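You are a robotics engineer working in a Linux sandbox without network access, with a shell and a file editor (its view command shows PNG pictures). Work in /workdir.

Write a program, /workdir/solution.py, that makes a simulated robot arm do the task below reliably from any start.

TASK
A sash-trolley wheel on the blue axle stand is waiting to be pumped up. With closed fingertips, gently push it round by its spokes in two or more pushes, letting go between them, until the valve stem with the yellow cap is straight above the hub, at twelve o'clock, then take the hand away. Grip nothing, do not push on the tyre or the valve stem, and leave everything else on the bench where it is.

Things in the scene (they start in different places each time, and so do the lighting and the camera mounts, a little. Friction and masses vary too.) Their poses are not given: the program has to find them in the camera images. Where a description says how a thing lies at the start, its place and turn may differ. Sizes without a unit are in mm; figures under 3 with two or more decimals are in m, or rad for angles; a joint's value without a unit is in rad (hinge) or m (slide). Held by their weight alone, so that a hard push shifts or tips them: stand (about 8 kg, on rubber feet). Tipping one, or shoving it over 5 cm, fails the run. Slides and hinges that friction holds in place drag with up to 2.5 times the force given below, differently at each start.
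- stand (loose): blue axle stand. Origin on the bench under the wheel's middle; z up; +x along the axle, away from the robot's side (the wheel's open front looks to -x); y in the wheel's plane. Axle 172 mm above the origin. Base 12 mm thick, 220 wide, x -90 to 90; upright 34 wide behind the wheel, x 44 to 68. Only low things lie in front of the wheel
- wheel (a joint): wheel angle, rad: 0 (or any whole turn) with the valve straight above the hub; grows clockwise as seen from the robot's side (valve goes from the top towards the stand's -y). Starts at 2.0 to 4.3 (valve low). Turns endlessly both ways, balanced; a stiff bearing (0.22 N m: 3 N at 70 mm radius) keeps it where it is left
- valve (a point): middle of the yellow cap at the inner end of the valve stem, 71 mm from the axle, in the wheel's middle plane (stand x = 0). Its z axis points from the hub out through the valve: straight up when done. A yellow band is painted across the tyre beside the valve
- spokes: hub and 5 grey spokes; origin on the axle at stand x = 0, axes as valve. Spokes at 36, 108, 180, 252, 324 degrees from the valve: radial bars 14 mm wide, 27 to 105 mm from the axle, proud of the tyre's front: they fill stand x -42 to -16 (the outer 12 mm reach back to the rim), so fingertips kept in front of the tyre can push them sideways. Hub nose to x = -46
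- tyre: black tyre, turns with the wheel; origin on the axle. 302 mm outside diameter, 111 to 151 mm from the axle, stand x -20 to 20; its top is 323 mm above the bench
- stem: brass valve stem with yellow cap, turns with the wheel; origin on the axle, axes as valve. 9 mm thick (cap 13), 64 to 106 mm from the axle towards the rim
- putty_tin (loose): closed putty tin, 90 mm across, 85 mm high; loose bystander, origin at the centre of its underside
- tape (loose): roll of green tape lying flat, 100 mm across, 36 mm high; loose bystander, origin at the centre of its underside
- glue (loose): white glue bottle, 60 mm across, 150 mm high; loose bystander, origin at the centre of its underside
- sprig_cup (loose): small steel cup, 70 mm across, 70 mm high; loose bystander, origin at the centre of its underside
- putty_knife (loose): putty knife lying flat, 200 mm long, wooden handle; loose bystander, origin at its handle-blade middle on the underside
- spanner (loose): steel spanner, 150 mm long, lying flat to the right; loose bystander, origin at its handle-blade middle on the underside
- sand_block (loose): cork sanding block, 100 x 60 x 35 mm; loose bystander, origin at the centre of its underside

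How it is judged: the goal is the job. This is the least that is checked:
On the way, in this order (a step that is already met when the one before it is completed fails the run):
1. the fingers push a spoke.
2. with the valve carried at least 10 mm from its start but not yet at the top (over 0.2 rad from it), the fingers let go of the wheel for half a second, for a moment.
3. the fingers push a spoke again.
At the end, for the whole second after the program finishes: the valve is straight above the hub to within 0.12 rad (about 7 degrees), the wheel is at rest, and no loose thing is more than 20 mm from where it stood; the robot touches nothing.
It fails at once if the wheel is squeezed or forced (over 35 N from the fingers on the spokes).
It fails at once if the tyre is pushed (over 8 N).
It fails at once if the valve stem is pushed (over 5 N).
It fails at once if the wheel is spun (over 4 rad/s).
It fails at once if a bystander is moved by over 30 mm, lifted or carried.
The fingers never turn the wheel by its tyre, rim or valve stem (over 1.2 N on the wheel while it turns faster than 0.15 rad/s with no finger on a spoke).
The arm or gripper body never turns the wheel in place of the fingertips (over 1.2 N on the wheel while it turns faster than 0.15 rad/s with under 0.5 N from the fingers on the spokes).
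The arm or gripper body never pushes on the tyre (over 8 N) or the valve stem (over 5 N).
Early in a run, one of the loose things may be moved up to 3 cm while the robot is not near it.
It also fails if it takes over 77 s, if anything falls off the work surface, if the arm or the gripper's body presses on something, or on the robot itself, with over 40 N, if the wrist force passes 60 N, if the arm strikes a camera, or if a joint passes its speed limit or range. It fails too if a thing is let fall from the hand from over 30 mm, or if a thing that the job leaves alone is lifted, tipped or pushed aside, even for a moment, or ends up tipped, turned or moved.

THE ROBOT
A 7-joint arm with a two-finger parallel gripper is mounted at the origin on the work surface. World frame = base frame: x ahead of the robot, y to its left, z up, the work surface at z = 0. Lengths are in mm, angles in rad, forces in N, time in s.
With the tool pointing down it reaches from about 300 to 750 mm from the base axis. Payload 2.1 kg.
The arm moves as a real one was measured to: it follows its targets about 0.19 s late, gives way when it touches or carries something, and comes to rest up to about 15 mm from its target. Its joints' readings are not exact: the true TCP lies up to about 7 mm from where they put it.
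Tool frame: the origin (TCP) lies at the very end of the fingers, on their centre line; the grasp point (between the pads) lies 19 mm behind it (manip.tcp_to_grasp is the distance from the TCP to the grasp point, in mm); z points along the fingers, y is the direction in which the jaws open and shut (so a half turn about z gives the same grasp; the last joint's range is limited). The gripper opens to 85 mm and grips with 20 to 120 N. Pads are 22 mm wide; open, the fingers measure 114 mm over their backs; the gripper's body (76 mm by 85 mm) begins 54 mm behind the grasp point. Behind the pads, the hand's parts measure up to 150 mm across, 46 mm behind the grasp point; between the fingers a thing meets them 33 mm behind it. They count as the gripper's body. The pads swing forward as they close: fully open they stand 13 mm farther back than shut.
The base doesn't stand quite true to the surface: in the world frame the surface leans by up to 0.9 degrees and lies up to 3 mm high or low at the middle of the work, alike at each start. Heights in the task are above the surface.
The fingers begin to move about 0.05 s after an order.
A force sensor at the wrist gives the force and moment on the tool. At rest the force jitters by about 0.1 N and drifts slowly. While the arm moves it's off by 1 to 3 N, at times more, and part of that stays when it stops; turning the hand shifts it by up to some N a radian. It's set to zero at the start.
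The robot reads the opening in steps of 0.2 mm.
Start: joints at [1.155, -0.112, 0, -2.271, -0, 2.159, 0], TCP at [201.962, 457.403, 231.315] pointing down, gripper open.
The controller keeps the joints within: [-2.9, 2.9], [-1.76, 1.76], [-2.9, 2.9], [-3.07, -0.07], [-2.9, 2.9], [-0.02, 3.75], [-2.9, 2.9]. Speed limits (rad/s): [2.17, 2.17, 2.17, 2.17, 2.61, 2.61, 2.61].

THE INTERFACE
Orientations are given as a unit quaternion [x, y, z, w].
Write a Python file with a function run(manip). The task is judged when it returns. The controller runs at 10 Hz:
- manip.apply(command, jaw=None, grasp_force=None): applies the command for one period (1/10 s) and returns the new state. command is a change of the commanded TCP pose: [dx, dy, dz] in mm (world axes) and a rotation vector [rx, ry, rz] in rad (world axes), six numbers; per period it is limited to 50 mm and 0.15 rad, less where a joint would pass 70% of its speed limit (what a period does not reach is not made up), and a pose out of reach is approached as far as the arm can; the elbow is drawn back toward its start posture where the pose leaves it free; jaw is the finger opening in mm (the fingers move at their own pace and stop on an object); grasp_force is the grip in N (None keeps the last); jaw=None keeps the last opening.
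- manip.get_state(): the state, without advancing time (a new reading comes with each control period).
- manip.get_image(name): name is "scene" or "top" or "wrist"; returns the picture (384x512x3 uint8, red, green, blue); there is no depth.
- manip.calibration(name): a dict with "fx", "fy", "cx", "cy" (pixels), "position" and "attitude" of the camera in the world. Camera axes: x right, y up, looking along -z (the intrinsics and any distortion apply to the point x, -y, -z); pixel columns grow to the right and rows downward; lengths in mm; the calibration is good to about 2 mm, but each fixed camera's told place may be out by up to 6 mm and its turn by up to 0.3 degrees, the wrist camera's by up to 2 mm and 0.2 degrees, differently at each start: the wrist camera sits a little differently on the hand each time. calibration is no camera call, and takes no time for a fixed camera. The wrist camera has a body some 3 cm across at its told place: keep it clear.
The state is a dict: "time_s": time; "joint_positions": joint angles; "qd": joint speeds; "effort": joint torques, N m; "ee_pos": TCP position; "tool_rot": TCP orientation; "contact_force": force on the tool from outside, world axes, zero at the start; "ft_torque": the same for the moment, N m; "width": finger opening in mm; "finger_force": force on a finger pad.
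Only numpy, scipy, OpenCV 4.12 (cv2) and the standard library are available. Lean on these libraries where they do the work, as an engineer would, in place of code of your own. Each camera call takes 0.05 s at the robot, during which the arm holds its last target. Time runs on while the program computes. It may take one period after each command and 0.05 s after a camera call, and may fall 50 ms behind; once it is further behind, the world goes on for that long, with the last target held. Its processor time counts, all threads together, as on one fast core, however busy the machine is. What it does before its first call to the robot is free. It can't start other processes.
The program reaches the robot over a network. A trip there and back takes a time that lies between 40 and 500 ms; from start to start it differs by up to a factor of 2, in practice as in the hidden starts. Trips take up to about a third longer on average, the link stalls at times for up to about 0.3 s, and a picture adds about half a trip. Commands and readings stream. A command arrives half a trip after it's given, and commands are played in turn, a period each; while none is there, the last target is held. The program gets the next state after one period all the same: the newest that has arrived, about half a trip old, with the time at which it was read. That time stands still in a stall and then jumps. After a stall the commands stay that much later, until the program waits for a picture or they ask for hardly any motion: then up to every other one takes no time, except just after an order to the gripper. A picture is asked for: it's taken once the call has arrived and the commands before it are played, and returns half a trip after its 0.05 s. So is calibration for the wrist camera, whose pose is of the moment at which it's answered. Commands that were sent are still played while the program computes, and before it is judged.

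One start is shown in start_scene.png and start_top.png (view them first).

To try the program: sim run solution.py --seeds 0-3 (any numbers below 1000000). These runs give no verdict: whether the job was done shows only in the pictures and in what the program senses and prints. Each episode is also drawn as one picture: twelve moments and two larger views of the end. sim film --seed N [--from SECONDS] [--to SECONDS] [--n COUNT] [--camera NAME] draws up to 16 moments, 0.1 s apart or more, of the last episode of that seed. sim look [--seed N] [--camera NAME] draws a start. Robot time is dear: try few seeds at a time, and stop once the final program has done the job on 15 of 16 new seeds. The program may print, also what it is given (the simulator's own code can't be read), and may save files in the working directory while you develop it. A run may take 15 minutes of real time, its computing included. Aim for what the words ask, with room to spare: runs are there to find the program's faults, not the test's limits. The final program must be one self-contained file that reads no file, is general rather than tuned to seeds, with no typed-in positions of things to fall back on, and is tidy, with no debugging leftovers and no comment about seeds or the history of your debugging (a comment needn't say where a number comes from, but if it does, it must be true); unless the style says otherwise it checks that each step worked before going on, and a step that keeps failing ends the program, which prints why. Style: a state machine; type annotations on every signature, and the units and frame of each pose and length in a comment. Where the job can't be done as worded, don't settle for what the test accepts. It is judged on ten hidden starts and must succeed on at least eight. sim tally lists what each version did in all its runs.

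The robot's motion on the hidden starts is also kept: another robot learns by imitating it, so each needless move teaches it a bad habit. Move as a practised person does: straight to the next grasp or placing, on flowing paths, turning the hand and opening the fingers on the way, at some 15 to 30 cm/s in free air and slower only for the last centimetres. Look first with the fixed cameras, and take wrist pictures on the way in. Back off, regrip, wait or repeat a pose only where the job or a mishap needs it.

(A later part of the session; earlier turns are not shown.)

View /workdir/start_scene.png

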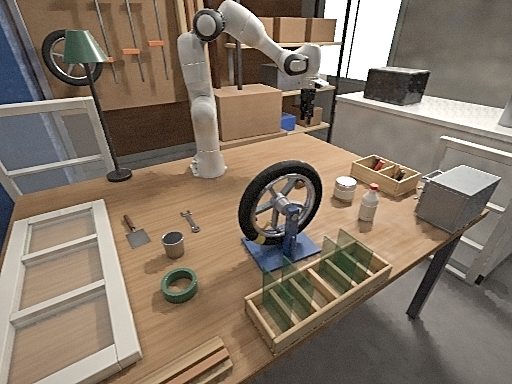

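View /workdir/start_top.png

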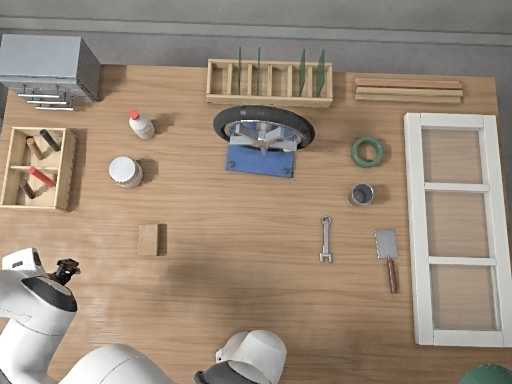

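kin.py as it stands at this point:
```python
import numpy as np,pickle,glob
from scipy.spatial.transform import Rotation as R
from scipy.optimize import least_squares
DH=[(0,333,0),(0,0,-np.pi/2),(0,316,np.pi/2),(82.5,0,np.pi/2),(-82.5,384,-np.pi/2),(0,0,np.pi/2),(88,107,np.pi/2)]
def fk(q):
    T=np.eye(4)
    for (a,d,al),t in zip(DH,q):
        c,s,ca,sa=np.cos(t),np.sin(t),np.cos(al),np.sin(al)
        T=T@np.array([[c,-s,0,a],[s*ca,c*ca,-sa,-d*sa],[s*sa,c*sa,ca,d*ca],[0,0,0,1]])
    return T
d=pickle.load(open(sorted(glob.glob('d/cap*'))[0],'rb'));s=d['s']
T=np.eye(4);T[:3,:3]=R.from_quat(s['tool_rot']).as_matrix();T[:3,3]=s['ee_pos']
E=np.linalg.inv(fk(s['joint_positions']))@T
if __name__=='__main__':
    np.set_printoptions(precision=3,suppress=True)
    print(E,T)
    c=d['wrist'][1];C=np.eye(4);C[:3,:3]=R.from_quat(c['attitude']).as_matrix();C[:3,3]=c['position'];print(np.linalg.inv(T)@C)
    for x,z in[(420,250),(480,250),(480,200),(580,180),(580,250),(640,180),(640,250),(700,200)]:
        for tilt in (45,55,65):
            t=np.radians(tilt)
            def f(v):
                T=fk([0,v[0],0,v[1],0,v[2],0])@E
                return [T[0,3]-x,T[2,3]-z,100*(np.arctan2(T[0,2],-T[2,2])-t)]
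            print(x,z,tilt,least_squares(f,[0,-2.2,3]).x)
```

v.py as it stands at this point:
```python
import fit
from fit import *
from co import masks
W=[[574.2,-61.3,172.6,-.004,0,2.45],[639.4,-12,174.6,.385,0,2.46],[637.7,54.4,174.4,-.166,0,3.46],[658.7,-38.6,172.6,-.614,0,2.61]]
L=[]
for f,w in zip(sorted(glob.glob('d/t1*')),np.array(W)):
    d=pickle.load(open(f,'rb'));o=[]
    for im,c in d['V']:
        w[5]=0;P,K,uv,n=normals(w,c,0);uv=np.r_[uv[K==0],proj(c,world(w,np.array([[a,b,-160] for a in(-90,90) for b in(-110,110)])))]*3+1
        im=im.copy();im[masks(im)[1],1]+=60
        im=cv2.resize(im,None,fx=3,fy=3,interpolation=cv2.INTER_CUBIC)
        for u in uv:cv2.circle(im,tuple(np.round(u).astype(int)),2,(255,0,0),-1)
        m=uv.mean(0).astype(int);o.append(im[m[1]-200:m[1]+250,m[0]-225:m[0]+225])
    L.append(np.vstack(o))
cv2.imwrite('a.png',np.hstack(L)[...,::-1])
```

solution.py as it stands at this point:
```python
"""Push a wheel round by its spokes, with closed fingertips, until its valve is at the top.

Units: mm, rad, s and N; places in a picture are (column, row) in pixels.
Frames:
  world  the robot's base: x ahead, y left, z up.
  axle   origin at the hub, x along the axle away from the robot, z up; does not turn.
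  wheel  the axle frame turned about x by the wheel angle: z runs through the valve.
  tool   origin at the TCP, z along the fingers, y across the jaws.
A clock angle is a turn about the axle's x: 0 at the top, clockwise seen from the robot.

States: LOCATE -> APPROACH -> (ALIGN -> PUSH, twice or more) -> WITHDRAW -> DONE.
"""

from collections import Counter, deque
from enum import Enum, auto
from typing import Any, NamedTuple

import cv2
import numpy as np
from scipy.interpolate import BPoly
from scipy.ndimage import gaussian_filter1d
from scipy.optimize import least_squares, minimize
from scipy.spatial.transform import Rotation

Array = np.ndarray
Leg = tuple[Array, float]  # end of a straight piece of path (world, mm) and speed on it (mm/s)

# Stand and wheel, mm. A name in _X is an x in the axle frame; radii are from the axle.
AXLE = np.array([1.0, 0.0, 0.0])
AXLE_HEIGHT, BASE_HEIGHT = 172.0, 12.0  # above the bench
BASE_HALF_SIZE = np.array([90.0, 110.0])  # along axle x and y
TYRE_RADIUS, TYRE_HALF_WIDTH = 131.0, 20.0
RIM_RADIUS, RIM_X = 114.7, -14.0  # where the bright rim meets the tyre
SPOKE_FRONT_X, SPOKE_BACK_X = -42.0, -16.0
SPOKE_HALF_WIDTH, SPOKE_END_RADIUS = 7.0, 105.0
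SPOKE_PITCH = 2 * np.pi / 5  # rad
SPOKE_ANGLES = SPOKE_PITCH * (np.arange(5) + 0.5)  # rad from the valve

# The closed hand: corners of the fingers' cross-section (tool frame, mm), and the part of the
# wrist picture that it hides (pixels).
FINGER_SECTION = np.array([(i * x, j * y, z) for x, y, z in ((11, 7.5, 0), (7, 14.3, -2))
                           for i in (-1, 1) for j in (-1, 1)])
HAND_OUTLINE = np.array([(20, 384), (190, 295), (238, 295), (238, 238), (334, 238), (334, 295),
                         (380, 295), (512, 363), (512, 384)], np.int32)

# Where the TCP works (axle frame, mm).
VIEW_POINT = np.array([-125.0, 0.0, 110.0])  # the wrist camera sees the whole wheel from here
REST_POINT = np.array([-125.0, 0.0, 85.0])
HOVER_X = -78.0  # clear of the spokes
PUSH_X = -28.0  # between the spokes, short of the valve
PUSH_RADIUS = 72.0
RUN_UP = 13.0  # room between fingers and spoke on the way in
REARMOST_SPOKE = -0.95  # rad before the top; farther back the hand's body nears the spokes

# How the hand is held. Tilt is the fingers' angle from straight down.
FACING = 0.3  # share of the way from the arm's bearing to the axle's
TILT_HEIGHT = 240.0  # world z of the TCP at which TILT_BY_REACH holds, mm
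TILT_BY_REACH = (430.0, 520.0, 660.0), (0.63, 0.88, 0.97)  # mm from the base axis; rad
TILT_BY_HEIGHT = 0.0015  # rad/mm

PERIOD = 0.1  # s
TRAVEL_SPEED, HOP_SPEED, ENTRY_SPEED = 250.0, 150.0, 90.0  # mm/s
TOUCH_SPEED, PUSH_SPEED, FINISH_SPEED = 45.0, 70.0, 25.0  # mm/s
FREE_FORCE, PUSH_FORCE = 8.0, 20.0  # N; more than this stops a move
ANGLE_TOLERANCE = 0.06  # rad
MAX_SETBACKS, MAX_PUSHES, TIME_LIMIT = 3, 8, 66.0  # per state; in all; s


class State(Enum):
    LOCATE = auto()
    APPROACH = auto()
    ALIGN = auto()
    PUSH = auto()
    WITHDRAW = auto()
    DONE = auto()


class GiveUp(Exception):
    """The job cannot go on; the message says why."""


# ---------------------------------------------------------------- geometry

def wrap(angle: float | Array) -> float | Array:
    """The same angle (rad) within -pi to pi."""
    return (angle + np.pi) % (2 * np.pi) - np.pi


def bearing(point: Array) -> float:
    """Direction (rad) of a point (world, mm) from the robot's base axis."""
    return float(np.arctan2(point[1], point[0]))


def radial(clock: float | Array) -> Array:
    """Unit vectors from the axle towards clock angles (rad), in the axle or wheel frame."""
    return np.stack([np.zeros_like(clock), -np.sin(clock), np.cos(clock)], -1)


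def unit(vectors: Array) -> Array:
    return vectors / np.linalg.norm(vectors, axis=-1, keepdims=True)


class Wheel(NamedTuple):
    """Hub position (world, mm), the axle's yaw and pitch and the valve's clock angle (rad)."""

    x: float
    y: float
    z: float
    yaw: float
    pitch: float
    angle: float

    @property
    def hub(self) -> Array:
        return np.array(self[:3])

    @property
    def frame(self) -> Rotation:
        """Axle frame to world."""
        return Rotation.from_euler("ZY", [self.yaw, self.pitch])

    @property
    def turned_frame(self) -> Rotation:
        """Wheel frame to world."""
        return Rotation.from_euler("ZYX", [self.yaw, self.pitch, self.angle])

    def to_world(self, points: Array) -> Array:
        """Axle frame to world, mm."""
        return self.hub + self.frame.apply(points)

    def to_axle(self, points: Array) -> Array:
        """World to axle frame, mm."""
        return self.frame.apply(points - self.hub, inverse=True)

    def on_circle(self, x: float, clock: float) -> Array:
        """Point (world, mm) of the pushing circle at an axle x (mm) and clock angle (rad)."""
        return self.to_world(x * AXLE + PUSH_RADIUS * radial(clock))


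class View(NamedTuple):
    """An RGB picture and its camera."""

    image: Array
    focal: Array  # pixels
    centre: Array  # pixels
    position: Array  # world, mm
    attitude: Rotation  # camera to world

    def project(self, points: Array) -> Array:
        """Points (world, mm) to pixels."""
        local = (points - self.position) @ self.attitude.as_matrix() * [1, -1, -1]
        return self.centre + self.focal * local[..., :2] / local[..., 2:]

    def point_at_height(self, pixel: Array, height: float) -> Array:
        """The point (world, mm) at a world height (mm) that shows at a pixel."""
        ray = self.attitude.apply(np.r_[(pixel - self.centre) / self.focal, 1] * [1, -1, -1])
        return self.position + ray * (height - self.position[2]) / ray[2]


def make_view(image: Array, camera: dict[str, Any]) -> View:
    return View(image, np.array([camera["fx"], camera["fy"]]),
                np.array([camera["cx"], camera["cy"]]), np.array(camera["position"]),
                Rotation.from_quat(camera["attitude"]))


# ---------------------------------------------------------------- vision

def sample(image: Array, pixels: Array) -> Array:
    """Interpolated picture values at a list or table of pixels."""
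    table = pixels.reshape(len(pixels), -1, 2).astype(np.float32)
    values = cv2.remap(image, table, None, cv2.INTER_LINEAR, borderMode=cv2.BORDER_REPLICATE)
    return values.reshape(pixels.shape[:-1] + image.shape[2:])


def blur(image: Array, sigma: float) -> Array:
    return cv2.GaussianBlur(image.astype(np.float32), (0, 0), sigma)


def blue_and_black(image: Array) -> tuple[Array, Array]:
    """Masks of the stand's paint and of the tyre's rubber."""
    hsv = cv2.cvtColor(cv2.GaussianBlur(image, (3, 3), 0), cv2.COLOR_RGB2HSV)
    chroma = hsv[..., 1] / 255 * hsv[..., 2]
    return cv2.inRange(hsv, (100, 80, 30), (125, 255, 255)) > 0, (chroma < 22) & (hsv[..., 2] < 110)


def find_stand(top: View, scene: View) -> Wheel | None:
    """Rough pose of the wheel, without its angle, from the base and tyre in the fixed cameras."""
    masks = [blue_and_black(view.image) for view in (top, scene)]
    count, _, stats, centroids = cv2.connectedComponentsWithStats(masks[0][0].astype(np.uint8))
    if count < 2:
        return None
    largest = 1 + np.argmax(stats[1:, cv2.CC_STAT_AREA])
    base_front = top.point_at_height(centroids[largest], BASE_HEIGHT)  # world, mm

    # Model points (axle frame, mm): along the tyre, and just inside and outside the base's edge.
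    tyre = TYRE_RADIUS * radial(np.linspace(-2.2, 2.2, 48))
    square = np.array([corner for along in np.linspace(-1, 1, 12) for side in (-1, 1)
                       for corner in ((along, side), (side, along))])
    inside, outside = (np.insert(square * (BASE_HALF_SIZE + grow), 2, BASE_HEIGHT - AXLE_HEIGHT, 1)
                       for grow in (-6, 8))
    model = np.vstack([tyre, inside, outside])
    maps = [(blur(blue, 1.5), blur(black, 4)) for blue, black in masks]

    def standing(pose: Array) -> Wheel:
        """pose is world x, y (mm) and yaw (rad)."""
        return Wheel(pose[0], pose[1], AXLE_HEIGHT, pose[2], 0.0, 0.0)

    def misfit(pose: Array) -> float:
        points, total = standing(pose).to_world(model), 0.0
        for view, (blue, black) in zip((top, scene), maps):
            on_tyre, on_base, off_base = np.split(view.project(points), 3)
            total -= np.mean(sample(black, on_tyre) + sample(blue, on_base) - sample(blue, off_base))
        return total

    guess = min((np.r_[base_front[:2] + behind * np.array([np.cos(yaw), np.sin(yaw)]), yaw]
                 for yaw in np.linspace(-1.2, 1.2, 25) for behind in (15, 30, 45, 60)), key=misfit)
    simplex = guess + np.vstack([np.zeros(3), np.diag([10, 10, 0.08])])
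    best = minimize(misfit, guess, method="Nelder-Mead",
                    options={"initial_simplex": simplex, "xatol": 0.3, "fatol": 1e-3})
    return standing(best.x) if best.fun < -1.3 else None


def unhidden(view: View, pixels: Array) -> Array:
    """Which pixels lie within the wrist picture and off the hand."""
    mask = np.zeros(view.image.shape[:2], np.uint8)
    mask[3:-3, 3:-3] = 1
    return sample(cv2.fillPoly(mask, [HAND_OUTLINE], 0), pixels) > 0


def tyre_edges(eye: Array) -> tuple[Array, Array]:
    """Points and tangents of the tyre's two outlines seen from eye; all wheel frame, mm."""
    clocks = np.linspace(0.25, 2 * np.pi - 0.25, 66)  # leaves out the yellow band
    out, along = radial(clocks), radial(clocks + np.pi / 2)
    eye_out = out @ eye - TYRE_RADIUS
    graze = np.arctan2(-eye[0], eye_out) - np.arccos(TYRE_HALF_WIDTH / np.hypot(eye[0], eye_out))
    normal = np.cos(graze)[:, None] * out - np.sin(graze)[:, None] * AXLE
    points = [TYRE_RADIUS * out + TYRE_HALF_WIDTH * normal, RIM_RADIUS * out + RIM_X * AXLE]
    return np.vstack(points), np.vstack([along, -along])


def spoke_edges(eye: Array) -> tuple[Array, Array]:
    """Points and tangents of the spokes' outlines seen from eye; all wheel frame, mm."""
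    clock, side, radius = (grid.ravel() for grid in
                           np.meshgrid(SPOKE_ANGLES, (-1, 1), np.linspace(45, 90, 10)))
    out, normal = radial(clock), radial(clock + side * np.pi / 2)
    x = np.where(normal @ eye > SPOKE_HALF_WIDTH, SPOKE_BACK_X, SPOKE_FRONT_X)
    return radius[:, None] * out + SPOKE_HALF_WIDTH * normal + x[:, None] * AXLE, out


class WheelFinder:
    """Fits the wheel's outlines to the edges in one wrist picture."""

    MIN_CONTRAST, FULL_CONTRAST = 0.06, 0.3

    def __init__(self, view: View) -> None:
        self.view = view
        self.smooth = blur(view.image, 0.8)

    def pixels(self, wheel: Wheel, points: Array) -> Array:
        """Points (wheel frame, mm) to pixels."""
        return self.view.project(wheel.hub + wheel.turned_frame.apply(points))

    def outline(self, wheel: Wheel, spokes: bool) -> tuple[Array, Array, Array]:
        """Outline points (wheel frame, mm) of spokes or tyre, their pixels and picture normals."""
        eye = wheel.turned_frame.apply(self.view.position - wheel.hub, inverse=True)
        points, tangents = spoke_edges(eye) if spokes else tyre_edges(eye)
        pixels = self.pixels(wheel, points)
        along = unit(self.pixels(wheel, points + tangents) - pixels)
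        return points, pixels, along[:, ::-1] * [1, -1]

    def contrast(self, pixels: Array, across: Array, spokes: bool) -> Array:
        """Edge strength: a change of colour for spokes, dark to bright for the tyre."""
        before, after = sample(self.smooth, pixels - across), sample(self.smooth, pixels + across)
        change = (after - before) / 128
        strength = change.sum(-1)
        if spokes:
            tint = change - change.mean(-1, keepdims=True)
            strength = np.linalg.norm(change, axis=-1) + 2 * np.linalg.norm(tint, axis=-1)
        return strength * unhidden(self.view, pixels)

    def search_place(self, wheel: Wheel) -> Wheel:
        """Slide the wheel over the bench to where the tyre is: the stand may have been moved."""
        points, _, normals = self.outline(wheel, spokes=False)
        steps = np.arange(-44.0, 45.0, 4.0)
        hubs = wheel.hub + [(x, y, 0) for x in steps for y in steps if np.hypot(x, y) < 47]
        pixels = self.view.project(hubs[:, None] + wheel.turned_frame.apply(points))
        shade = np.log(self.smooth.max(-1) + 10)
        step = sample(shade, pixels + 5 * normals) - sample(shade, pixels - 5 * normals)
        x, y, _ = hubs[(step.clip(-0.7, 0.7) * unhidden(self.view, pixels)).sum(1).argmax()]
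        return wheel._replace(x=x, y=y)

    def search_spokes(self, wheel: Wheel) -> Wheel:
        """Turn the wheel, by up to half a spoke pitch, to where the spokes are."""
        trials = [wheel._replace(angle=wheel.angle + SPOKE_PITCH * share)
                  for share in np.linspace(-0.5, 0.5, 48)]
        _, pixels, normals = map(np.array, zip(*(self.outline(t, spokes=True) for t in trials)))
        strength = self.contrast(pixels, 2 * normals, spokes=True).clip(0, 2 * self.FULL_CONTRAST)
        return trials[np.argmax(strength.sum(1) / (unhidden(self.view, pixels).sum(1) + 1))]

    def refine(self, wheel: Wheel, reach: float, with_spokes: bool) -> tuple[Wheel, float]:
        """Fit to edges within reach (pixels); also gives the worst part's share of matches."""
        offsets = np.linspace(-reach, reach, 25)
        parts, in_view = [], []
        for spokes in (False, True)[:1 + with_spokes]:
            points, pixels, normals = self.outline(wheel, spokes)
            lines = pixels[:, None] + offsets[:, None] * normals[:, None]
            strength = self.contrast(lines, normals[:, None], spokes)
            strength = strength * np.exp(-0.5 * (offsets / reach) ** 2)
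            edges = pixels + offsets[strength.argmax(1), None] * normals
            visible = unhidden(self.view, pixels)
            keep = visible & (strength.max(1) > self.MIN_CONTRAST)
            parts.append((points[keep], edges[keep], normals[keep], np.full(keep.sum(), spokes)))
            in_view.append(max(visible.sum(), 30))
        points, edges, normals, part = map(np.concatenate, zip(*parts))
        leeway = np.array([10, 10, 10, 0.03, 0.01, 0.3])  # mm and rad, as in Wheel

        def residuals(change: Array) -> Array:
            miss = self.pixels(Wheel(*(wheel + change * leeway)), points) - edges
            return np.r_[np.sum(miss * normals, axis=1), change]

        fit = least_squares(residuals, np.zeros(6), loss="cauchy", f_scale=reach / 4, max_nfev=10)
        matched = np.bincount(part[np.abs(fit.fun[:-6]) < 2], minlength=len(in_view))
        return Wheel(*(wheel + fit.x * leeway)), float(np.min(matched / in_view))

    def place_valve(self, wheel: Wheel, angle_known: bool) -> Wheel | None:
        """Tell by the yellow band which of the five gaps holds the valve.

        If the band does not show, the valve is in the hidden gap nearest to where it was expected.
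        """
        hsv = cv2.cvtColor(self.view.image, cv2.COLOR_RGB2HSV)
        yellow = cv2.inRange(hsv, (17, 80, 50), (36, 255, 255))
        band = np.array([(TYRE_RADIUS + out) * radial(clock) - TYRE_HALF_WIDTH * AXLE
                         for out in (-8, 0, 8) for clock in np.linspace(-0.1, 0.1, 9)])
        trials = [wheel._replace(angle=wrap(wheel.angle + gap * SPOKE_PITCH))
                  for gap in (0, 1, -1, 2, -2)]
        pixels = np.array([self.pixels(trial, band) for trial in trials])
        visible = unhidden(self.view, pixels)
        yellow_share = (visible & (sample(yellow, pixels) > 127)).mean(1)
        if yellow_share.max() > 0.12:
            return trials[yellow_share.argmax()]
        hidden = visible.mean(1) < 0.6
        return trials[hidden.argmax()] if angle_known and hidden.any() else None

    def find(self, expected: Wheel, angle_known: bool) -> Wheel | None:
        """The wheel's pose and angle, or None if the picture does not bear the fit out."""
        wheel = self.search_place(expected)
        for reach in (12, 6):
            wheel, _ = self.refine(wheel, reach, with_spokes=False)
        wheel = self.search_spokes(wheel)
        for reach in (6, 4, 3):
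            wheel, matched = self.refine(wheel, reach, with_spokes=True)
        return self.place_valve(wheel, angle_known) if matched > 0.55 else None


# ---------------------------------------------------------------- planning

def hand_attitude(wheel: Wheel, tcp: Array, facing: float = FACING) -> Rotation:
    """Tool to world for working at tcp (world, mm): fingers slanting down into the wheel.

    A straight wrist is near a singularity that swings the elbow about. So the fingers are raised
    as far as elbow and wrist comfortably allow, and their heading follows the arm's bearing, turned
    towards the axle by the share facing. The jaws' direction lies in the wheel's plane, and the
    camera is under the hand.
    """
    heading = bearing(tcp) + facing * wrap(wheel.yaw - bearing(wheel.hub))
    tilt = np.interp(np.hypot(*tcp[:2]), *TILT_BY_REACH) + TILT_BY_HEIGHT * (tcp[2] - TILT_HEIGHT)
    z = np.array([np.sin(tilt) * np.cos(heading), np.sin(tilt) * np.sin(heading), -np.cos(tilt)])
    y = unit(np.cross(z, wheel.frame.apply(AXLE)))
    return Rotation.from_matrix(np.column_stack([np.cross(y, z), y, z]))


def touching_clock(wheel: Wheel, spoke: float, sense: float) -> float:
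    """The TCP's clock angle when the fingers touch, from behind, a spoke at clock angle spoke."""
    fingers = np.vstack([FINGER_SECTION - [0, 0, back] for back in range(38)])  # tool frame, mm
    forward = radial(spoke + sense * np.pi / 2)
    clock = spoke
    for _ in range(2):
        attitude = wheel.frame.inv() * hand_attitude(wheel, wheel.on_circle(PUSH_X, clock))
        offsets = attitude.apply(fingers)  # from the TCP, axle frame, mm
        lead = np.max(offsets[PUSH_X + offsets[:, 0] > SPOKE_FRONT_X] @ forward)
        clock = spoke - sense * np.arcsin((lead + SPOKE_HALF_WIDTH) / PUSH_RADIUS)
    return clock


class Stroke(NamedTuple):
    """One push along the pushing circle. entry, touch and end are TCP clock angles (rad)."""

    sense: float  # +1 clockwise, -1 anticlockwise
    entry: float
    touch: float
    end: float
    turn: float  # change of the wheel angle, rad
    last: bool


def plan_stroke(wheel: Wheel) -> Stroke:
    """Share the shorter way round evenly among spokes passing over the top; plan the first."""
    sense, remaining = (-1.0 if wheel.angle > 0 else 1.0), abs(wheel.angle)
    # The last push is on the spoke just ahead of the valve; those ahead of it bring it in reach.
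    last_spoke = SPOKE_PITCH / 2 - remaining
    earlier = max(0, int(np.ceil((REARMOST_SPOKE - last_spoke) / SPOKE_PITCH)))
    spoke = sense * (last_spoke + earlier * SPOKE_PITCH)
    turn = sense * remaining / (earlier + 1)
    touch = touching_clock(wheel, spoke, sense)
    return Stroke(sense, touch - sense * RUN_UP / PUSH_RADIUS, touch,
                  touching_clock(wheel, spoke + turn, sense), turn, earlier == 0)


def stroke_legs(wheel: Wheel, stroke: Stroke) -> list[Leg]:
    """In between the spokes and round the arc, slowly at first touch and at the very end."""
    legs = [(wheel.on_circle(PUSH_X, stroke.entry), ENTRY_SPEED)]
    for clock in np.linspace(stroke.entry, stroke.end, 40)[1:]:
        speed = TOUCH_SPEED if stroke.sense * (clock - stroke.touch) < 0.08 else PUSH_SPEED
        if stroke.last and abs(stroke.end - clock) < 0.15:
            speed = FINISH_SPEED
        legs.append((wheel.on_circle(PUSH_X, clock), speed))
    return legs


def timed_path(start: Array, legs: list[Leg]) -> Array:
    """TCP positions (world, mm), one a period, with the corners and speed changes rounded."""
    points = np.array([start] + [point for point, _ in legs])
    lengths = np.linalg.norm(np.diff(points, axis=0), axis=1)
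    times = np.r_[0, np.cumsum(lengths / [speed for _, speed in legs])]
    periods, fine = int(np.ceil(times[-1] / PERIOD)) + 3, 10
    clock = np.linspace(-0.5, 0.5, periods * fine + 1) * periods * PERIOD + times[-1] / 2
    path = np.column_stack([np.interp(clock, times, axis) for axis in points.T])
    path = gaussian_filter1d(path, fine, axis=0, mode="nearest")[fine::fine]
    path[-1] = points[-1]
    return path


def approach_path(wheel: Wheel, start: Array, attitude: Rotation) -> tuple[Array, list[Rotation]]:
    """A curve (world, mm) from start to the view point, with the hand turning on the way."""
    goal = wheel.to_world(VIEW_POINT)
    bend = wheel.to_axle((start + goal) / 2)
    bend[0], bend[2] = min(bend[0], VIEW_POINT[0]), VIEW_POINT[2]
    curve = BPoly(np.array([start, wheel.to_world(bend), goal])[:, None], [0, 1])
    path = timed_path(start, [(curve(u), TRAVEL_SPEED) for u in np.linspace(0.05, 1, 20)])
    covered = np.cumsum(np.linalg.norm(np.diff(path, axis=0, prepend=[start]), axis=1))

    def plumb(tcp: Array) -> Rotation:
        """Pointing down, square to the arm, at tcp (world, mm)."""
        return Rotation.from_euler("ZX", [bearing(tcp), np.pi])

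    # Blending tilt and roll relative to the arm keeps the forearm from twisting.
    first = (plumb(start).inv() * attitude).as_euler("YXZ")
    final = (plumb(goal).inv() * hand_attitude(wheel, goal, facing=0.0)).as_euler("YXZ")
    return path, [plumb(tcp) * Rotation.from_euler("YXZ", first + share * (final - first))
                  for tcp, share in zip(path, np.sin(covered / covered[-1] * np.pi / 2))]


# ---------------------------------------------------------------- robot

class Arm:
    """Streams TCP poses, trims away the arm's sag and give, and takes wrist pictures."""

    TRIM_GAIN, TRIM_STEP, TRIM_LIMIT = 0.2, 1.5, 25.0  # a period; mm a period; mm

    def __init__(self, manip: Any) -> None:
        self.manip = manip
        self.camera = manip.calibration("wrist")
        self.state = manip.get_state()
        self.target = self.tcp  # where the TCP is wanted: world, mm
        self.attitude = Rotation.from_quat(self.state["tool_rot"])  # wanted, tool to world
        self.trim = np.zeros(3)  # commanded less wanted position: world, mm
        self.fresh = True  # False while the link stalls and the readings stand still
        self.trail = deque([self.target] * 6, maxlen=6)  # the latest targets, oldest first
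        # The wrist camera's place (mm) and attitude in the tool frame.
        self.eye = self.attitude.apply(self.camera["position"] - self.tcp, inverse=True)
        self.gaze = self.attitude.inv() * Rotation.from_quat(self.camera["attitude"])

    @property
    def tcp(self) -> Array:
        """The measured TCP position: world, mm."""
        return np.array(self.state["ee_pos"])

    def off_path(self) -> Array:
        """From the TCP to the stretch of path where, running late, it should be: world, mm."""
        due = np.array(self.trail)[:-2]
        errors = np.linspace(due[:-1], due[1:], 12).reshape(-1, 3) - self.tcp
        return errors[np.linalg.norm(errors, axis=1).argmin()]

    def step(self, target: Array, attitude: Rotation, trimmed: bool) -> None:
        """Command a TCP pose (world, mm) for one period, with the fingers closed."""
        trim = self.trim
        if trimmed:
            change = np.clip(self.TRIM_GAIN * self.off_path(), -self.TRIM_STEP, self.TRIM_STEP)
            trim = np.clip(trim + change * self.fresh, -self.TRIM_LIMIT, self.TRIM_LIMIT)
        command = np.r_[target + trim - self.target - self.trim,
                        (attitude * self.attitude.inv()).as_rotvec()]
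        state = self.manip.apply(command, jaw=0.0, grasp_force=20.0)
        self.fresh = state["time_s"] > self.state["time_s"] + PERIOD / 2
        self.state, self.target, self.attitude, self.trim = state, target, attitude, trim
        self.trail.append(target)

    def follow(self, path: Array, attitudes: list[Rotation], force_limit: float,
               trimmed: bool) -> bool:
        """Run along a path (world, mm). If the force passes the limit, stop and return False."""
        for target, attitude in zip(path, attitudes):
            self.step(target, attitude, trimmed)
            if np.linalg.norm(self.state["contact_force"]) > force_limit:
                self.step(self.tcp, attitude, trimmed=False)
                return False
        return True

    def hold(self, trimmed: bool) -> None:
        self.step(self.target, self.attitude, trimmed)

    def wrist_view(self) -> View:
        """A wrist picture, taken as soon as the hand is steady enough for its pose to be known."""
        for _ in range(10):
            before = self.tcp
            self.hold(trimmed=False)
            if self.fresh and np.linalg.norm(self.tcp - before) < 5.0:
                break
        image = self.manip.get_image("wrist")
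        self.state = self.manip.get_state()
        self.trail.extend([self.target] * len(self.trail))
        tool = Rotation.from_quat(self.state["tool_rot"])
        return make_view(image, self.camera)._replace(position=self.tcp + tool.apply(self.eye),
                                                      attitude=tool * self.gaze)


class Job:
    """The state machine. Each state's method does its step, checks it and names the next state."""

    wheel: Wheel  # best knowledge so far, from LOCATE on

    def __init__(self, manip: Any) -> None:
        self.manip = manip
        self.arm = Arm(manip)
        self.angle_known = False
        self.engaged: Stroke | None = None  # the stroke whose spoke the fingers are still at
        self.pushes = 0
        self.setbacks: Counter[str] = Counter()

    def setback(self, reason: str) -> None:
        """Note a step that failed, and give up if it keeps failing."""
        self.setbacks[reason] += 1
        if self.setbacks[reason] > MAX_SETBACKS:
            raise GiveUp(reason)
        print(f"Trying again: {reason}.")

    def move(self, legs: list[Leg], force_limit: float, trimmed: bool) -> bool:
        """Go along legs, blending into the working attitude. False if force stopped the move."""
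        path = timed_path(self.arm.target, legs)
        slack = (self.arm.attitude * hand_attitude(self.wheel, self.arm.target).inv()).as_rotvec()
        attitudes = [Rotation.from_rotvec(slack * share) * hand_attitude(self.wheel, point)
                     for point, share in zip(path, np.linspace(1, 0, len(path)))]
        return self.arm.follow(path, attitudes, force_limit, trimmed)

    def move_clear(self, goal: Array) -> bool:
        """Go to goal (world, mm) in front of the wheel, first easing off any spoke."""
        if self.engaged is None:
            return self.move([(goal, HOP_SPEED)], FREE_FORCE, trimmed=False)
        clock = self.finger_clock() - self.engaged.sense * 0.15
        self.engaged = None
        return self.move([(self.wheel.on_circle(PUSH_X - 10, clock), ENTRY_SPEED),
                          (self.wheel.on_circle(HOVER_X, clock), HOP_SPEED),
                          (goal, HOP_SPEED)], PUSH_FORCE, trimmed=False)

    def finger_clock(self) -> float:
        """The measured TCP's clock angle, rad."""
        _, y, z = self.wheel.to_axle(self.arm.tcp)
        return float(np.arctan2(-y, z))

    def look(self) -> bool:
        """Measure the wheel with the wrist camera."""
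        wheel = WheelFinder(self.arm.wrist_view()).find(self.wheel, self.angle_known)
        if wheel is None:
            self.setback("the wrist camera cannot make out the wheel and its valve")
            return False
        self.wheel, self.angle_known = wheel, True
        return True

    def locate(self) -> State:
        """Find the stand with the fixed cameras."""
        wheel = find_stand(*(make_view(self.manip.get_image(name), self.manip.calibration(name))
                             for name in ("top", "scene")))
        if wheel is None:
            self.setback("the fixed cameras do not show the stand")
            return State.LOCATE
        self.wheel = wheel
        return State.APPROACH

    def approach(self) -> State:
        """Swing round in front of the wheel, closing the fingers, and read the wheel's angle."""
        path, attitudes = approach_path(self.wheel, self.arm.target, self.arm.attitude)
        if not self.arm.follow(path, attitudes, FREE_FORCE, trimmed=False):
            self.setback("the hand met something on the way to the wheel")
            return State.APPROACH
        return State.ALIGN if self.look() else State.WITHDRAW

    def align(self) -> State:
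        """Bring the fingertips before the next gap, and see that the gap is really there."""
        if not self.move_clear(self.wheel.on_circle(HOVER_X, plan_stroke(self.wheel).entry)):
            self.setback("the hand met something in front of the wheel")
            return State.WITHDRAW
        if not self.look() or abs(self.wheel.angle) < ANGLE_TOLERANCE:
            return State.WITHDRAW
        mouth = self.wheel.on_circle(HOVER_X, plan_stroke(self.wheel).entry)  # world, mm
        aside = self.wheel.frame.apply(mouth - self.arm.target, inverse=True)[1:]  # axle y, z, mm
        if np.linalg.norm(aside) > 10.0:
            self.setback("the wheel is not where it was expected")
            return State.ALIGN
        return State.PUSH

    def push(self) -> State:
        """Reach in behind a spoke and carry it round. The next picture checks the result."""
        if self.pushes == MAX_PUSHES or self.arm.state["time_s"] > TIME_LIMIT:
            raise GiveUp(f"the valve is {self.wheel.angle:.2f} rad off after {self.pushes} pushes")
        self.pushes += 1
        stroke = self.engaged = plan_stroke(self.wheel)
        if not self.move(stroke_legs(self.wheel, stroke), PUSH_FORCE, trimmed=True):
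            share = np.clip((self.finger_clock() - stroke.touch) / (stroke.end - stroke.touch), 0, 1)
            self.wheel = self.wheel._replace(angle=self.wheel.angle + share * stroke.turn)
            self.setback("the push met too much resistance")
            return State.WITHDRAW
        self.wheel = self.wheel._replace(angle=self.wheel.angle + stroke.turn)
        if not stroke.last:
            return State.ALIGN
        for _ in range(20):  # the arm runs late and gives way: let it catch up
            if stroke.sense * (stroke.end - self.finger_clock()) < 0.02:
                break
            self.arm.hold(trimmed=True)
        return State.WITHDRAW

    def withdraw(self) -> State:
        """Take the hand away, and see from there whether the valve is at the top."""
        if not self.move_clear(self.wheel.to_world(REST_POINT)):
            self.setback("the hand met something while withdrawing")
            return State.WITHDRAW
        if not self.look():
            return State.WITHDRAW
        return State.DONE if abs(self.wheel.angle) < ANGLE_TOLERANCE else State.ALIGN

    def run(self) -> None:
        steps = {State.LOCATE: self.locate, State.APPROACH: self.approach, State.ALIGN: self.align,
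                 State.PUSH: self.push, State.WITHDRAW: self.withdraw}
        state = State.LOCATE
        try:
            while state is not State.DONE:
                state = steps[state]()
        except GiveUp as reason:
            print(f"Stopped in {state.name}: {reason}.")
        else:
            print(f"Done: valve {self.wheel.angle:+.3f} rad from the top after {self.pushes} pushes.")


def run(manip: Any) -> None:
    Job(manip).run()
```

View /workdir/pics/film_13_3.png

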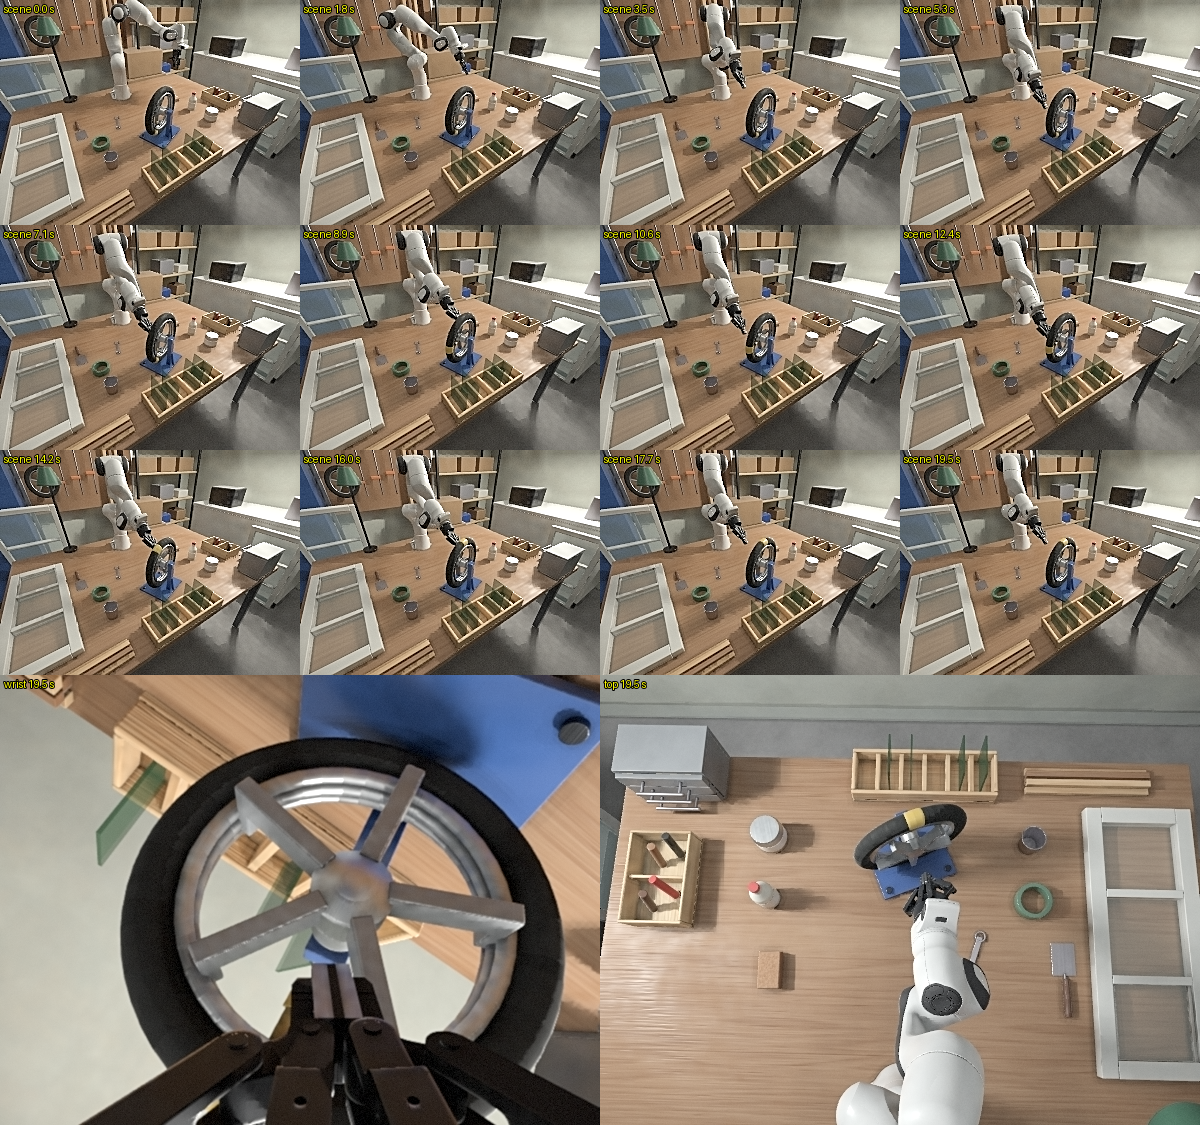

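```bash
cd /workdir; python3 - <<'E'
from kin import *
np.set_printoptions(precision=2,suppress=True)
for x in(340,380,430,470,520,560,600,660):
    o=[]
    for z in(170,240,290):
        a=least_squares(lambda v:(fk([0,v[0],0,-2.93,0,v[1],0])@E)[[0,2],3]-[x,z],[-.5,2.9],bounds=([-2,1],[1,4]));b=least_squares(lambda v:(fk([0,v[0],0,v[1],0,3.58,0])@E)[[0,2],3]-[x,z],[0,-2.7])
        o+=[np.array([a.x[1]-a.x[0]-2.93,3.58-b.x[0]+b.x[1]])]
    print(x,*o)
E
python3 - <<'E'
s=open('/workdir/solution.py').read()
def cut(a,b,new):
    global s
    i=s.index(a);j=s.index(b,i);s=s[:i]+new+s[j:]
def rep(a,b):
    global s
    assert a in s,a
    s=s.replace(a,b,1)
rep("import Counter, deque","import Counter")
rep("RUN_UP = 13.0  # room between fingers and spoke on the way in","RUN_UP = 16.0  # room between fingers and spoke on the way in\nGIVE = 16.0  # about how far the arm yields to the bearing's drag")
cut("TOUCH_SPEED, PUSH","FREE_FORCE","TOUCH_SPEED, PUSH_SPEED, FINISH_SPEED = 50.0, 70.0, 14.0  # mm/s\nSTOPPING_TIME = 0.25  # s that the fingers go on for after the reading that ends a push\n")
rep("ANGLE_TOLERANCE = 0.06","ANGLE_TOLERANCE = 0.07")
cut("def stroke_legs","def timed_path","")
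cut("    # Blending tilt","# ---------------------------------------------------------------- robot",'''    # Blending tilt and roll relative to the arm keeps the forearm from twisting.
    first = (plumb(start).inv() * attitude).as_euler("YXZ")
    attitudes = []
    for tcp, share in zip(path, np.sin(covered / covered[-1] * np.pi / 2)):
        final = (plumb(tcp).inv() * hand_attitude(wheel, tcp, facing=0.0)).as_euler("YXZ")
        attitudes.append(plumb(tcp) * Rotation.from_euler("YXZ", first + share * (final - first)))
    return path, attitudes


''')
rep("def tyre_edges",'''def centred_on_fingers(view: View, tcp: Array, tool: Rotation) -> View:
    """Correct the wrist camera's sideways place by where the closed pads show in its picture.

    tcp (world, mm) and tool (tool to world) are the hand's pose at the time of the picture.
    """
    across, reach = np.arange(-15, 15.01, 0.25), 20  # tool y, mm; steps searched either way
    strip = np.array([[(-11, y, z) for y in across] for z in range(-24, -9, 2)])  # tool frame, mm
    pixels = view.project(tcp + strip @ tool.as_matrix().T)
    profile = sample(blur(view.image, 0.8), pixels).mean(axis=(0, 2))
    bright_pads = ((np.abs(across) > 1.5) & (np.abs(across) < 7))[reach:-reach]
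    match = cv2.matchTemplate(profile, bright_pads.astype(np.float32), cv2.TM_CCOEFF_NORMED)
    if match.max() < 0.6:
        return view
    offset = across[match.argmax()] - across[reach]
    return view._replace(position=view.position - tool.apply([0, offset, 0]))


def tyre_edges''')
cut("class Arm:","class Job",'''class Arm:
    """Streams TCP poses with the fingers closed, and takes wrist pictures."""

    SLACK = 7.0  # mm by which friction commonly keeps the TCP from its target

    def __init__(self, manip: Any) -> None:
        self.manip = manip
        self.camera = manip.calibration("wrist")
        self.state = manip.get_state()
        self.stale = 0  # periods for which the link has stalled and the readings stood still
        self.target = self.tcp  # commanded TCP position: world, mm
        self.attitude = Rotation.from_quat(self.state["tool_rot"])  # commanded, tool to world
        # The wrist camera's place (mm) and attitude in the tool frame.
        self.eye = self.attitude.apply(self.camera["position"] - self.tcp, inverse=True)
        self.gaze = self.attitude.inv() * Rotation.from_quat(self.camera["attitude"])

    @property
    def tcp(self) -> Array:
        """The measured TCP position: world, mm."""
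        return np.array(self.state["ee_pos"])

    def command(self, target: Array, attitude: Rotation) -> None:
        """Command a TCP pose (world, mm) for one period."""
        change = np.r_[target - self.target, (attitude * self.attitude.inv()).as_rotvec()]
        state = self.manip.apply(change, jaw=0.0, grasp_force=20.0)
        self.stale = 0 if state["time_s"] > self.state["time_s"] + PERIOD / 2 else self.stale + 1
        self.state, self.target, self.attitude = state, target, attitude

    def step(self, target: Array, attitude: Rotation, force_limit: float) -> bool:
        """As command, but stop and return False if the force passes force_limit (N)."""
        self.command(target, attitude)
        if np.linalg.norm(self.state["contact_force"]) > force_limit:
            self.command(self.tcp, attitude)
            return False
        return True

    def follow(self, path: Array, attitudes: list[Rotation], force_limit: float) -> bool:
        """Step along a path (world, mm). False if force_limit (N) stopped it."""
        return all(self.step(*pose, force_limit) for pose in zip(path, attitudes))

    def wrist_view(self) -> View:
        """A wrist picture, taken as soon as the hand is steady enough for its pose to be known."""
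        for _ in range(12):
            before = self.tcp
            self.command(self.target, self.attitude)
            if not self.stale and np.linalg.norm(self.tcp - before) < 3.5:
                break
        image = self.manip.get_image("wrist")
        self.state = self.manip.get_state()
        tool = Rotation.from_quat(self.state["tool_rot"])
        view = make_view(image, self.camera)._replace(position=self.tcp + tool.apply(self.eye),
                                                      attitude=tool * self.gaze)
        return centred_on_fingers(view, self.tcp, tool)

    def resynchronise(self) -> None:
        """At rest in free air: allow for any motion that the controller's limits have cut off."""
        miss = self.target - self.tcp
        self.target = self.tcp + miss * self.SLACK / max(np.linalg.norm(miss), self.SLACK)


''')
cut("    def move(self","    def locate",'''    def move(self, path: Array, force_limit: float) -> bool:
        """Follow a path (world, mm), blending into the working attitude. False if stopped."""
        twist = (self.arm.attitude * hand_attitude(self.wheel, self.arm.target).inv()).as_rotvec()
        attitudes = [Rotation.from_rotvec(twist * share) * hand_attitude(self.wheel, point)
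                     for point, share in zip(path, np.linspace(1, 0, len(path)))]
        return self.arm.follow(path, attitudes, force_limit)

    def move_clear(self, goal: Array) -> bool:
        """Go to goal (world, mm) in front of the wheel, first easing off any spoke."""
        legs, force_limit = [(goal, HOP_SPEED)], FREE_FORCE
        if self.engaged is not None:
            clock = self.wheel.to_polar(self.arm.tcp)[2] - self.engaged.sense * 0.08
            legs = [(self.wheel.on_circle(x, clock), HOP_SPEED) for x in (PUSH_X - 8, HOVER_X)] + legs
            self.engaged, force_limit = None, PUSH_FORCE
        return self.move(timed_path(self.arm.target, legs), force_limit)

    def sweep(self, stroke: Stroke) -> bool:
        """Carry the fingers round until they are measured at the stroke's end. False if blocked."""
        wheel, arm = self.wheel, self.arm
        length = abs(stroke.end - stroke.entry) * PUSH_RADIUS  # mm along the arc, as are those below
        advances: list[float] = []  # commanded, one a period
        trim = np.zeros(2)  # added to the commanded axle x and radius, mm
        slowest = FINISH_SPEED if stroke.last else TOUCH_SPEED
        while sum(advances) < length + 3 * GIVE:
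            x, radius, clock = wheel.to_polar(arm.tcp)
            end = touching_clock(wheel, stroke.spoke_goal, stroke.sense, radius)
            remaining = stroke.sense * (end - clock) * PUSH_RADIUS
            if remaining < slowest * (STOPPING_TIME + arm.stale * PERIOD):
                return True
            under_way = sum(advances[-4 - arm.stale:])  # not yet shown by the readings
            fastest = TOUCH_SPEED if sum(advances) < RUN_UP else PUSH_SPEED
            advances.append(PERIOD * np.clip(3 * (remaining - under_way), slowest, fastest))
            if len(advances) > 4 and not arm.stale:
                trim = np.clip(trim + 0.12 * np.array([PUSH_X - x, PUSH_RADIUS - radius]), -6, 6)
            aim = stroke.entry + stroke.sense * sum(advances) / PUSH_RADIUS
            # The fingers trail their target along a chord, so the target runs on a wider circle.
            trail = np.clip(sum(advances) - RUN_UP, 0, GIVE)
            target = wheel.on_circle(PUSH_X + trim[0], aim, np.hypot(PUSH_RADIUS, trail) + trim[1])
            if not arm.step(target, hand_attitude(wheel, target), PUSH_FORCE):
                break
        return False

    def look(self) -> bool:
        """Measure the wheel with the wrist camera."""
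        wheel = WheelFinder(self.arm.wrist_view()).find(self.wheel, self.angle_known)
        self.arm.resynchronise()
        if wheel is None:
            self.setback("the wrist camera cannot make out the wheel and its valve")
            return False
        self.wheel, self.angle_known = wheel, True
        return True

''')
rep("FREE_FORCE, trimmed=False","FREE_FORCE")
rep("np.linalg.norm(aside) > 10.0","np.linalg.norm(aside) > 15.0")
cut("        if not self.move(stroke_legs","    def withdraw",'''        way_in = [(self.wheel.on_circle(x, stroke.entry), ENTRY_SPEED)
                  for x in (HOVER_X + 15, PUSH_X)]
        # The sweep takes over before the way in has come to rest.
        carried = (self.move(timed_path(self.arm.target, way_in)[:-1], FREE_FORCE)
                   and self.sweep(stroke))
        reached = stroke.end if carried else self.wheel.to_polar(self.arm.tcp)[2]
        share = np.clip((reached - stroke.touch) / (stroke.end - stroke.touch), 0, 1)
        self.wheel = self.wheel._replace(angle=self.wheel.angle + share * stroke.turn)
        if not carried:
            self.setback("the push met too much resistance")
        return State.ALIGN if carried and not stroke.last else State.WITHDRAW

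''')
cut("    def on_circle","class View",'''    def to_polar(self, point: Array) -> tuple[float, float, float]:
        """A point (world, mm) as axle x (mm), radius (mm) and clock angle (rad)."""
        x, y, z = self.to_axle(point)
        return x, np.hypot(y, z), np.arctan2(-y, z)

    def on_circle(self, x: float, clock: float, radius: float = PUSH_RADIUS) -> Array:
        """The point (world, mm) at an axle x (mm), clock angle (rad) and radius (mm)."""
        return self.to_world(x * AXLE + radius * radial(clock))


''')
rep('''sense: float) -> float:
    """The TCP's clock angle when the fingers touch, from behind, a spoke at clock angle spoke."""''','''sense: float, radius: float = PUSH_RADIUS) -> float:
    """Clock angle of a TCP at radius (mm) whose fingers push a spoke at clock angle spoke (rad)."""''')
rep("np.arcsin((lead + SPOKE_HALF_WIDTH) / PUSH_RADIUS)","np.arcsin(min((lead + SPOKE_HALF_WIDTH) / radius, 1))")
rep("    turn: float  # change","    spoke_goal: float  # the pushed spoke's clock angle at the end, rad\n    turn: float  # change")
rep("sense), turn, earlier","sense), spoke + turn, turn, earlier")
open('/workdir/solution.py','w').write(s)
E
cd /workdir; cat > v.py <<'E'
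import pickle,glob
from solution import *
mt=cv2.matchTemplate
def m2(*a):
    r=mt(*a);print('%.2f %.2f'%(r.max(),(r.argmax()-20)/4),end=' | ');return r
cv2.matchTemplate=m2
for f in sorted(glob.glob('d/t1*')):
    for im,c,s,s2 in pickle.load(open(f,'rb'))['ims']:centred_on_fingers(make_view(im,c),s2['ee_pos'],Rotation.from_quat(s2['tool_rot']))
    print(f)
E
python3 v.py
```

```text
340 [0.1  0.81] [0.23 1.1 ] [0.36 1.31]
380 [0.23 0.76] [0.34 0.97] [0.45 1.13]
430 [0.4  0.74] [0.49 0.91] [0.58 1.04]
470 [0.56 0.74] [0.63 0.89] [0.71 1.  ]
520 [0.95 0.76] [0.89 0.89] [0.94 0.98]
560 [0.97 0.77] [1.09 0.89] [1.18 0.98]
600 [0.99 0.8 ] [1.1 0.9] [1.18 0.99]
660 [1.01 0.84] [1.11 0.93] [1.19 1.01]
0.92 -1.25 | 0.92 -1.00 | 0.91 -1.00 | 0.92 -1.00 | d/t1_571.pkl
0.91 -0.50 | 0.89 -0.50 | 0.87 -0.50 | 0.92 -0.50 | d/t1_616.pkl
0.77 -0.50 | 0.78 -0.50 | 0.86 -0.50 | 0.72 -0.50 | d/t1_628.pkl
0.90 -0.50 | 0.90 -0.50 | 0.91 -0.50 | 0.91 -0.50 | d/t1_632.pkl
```

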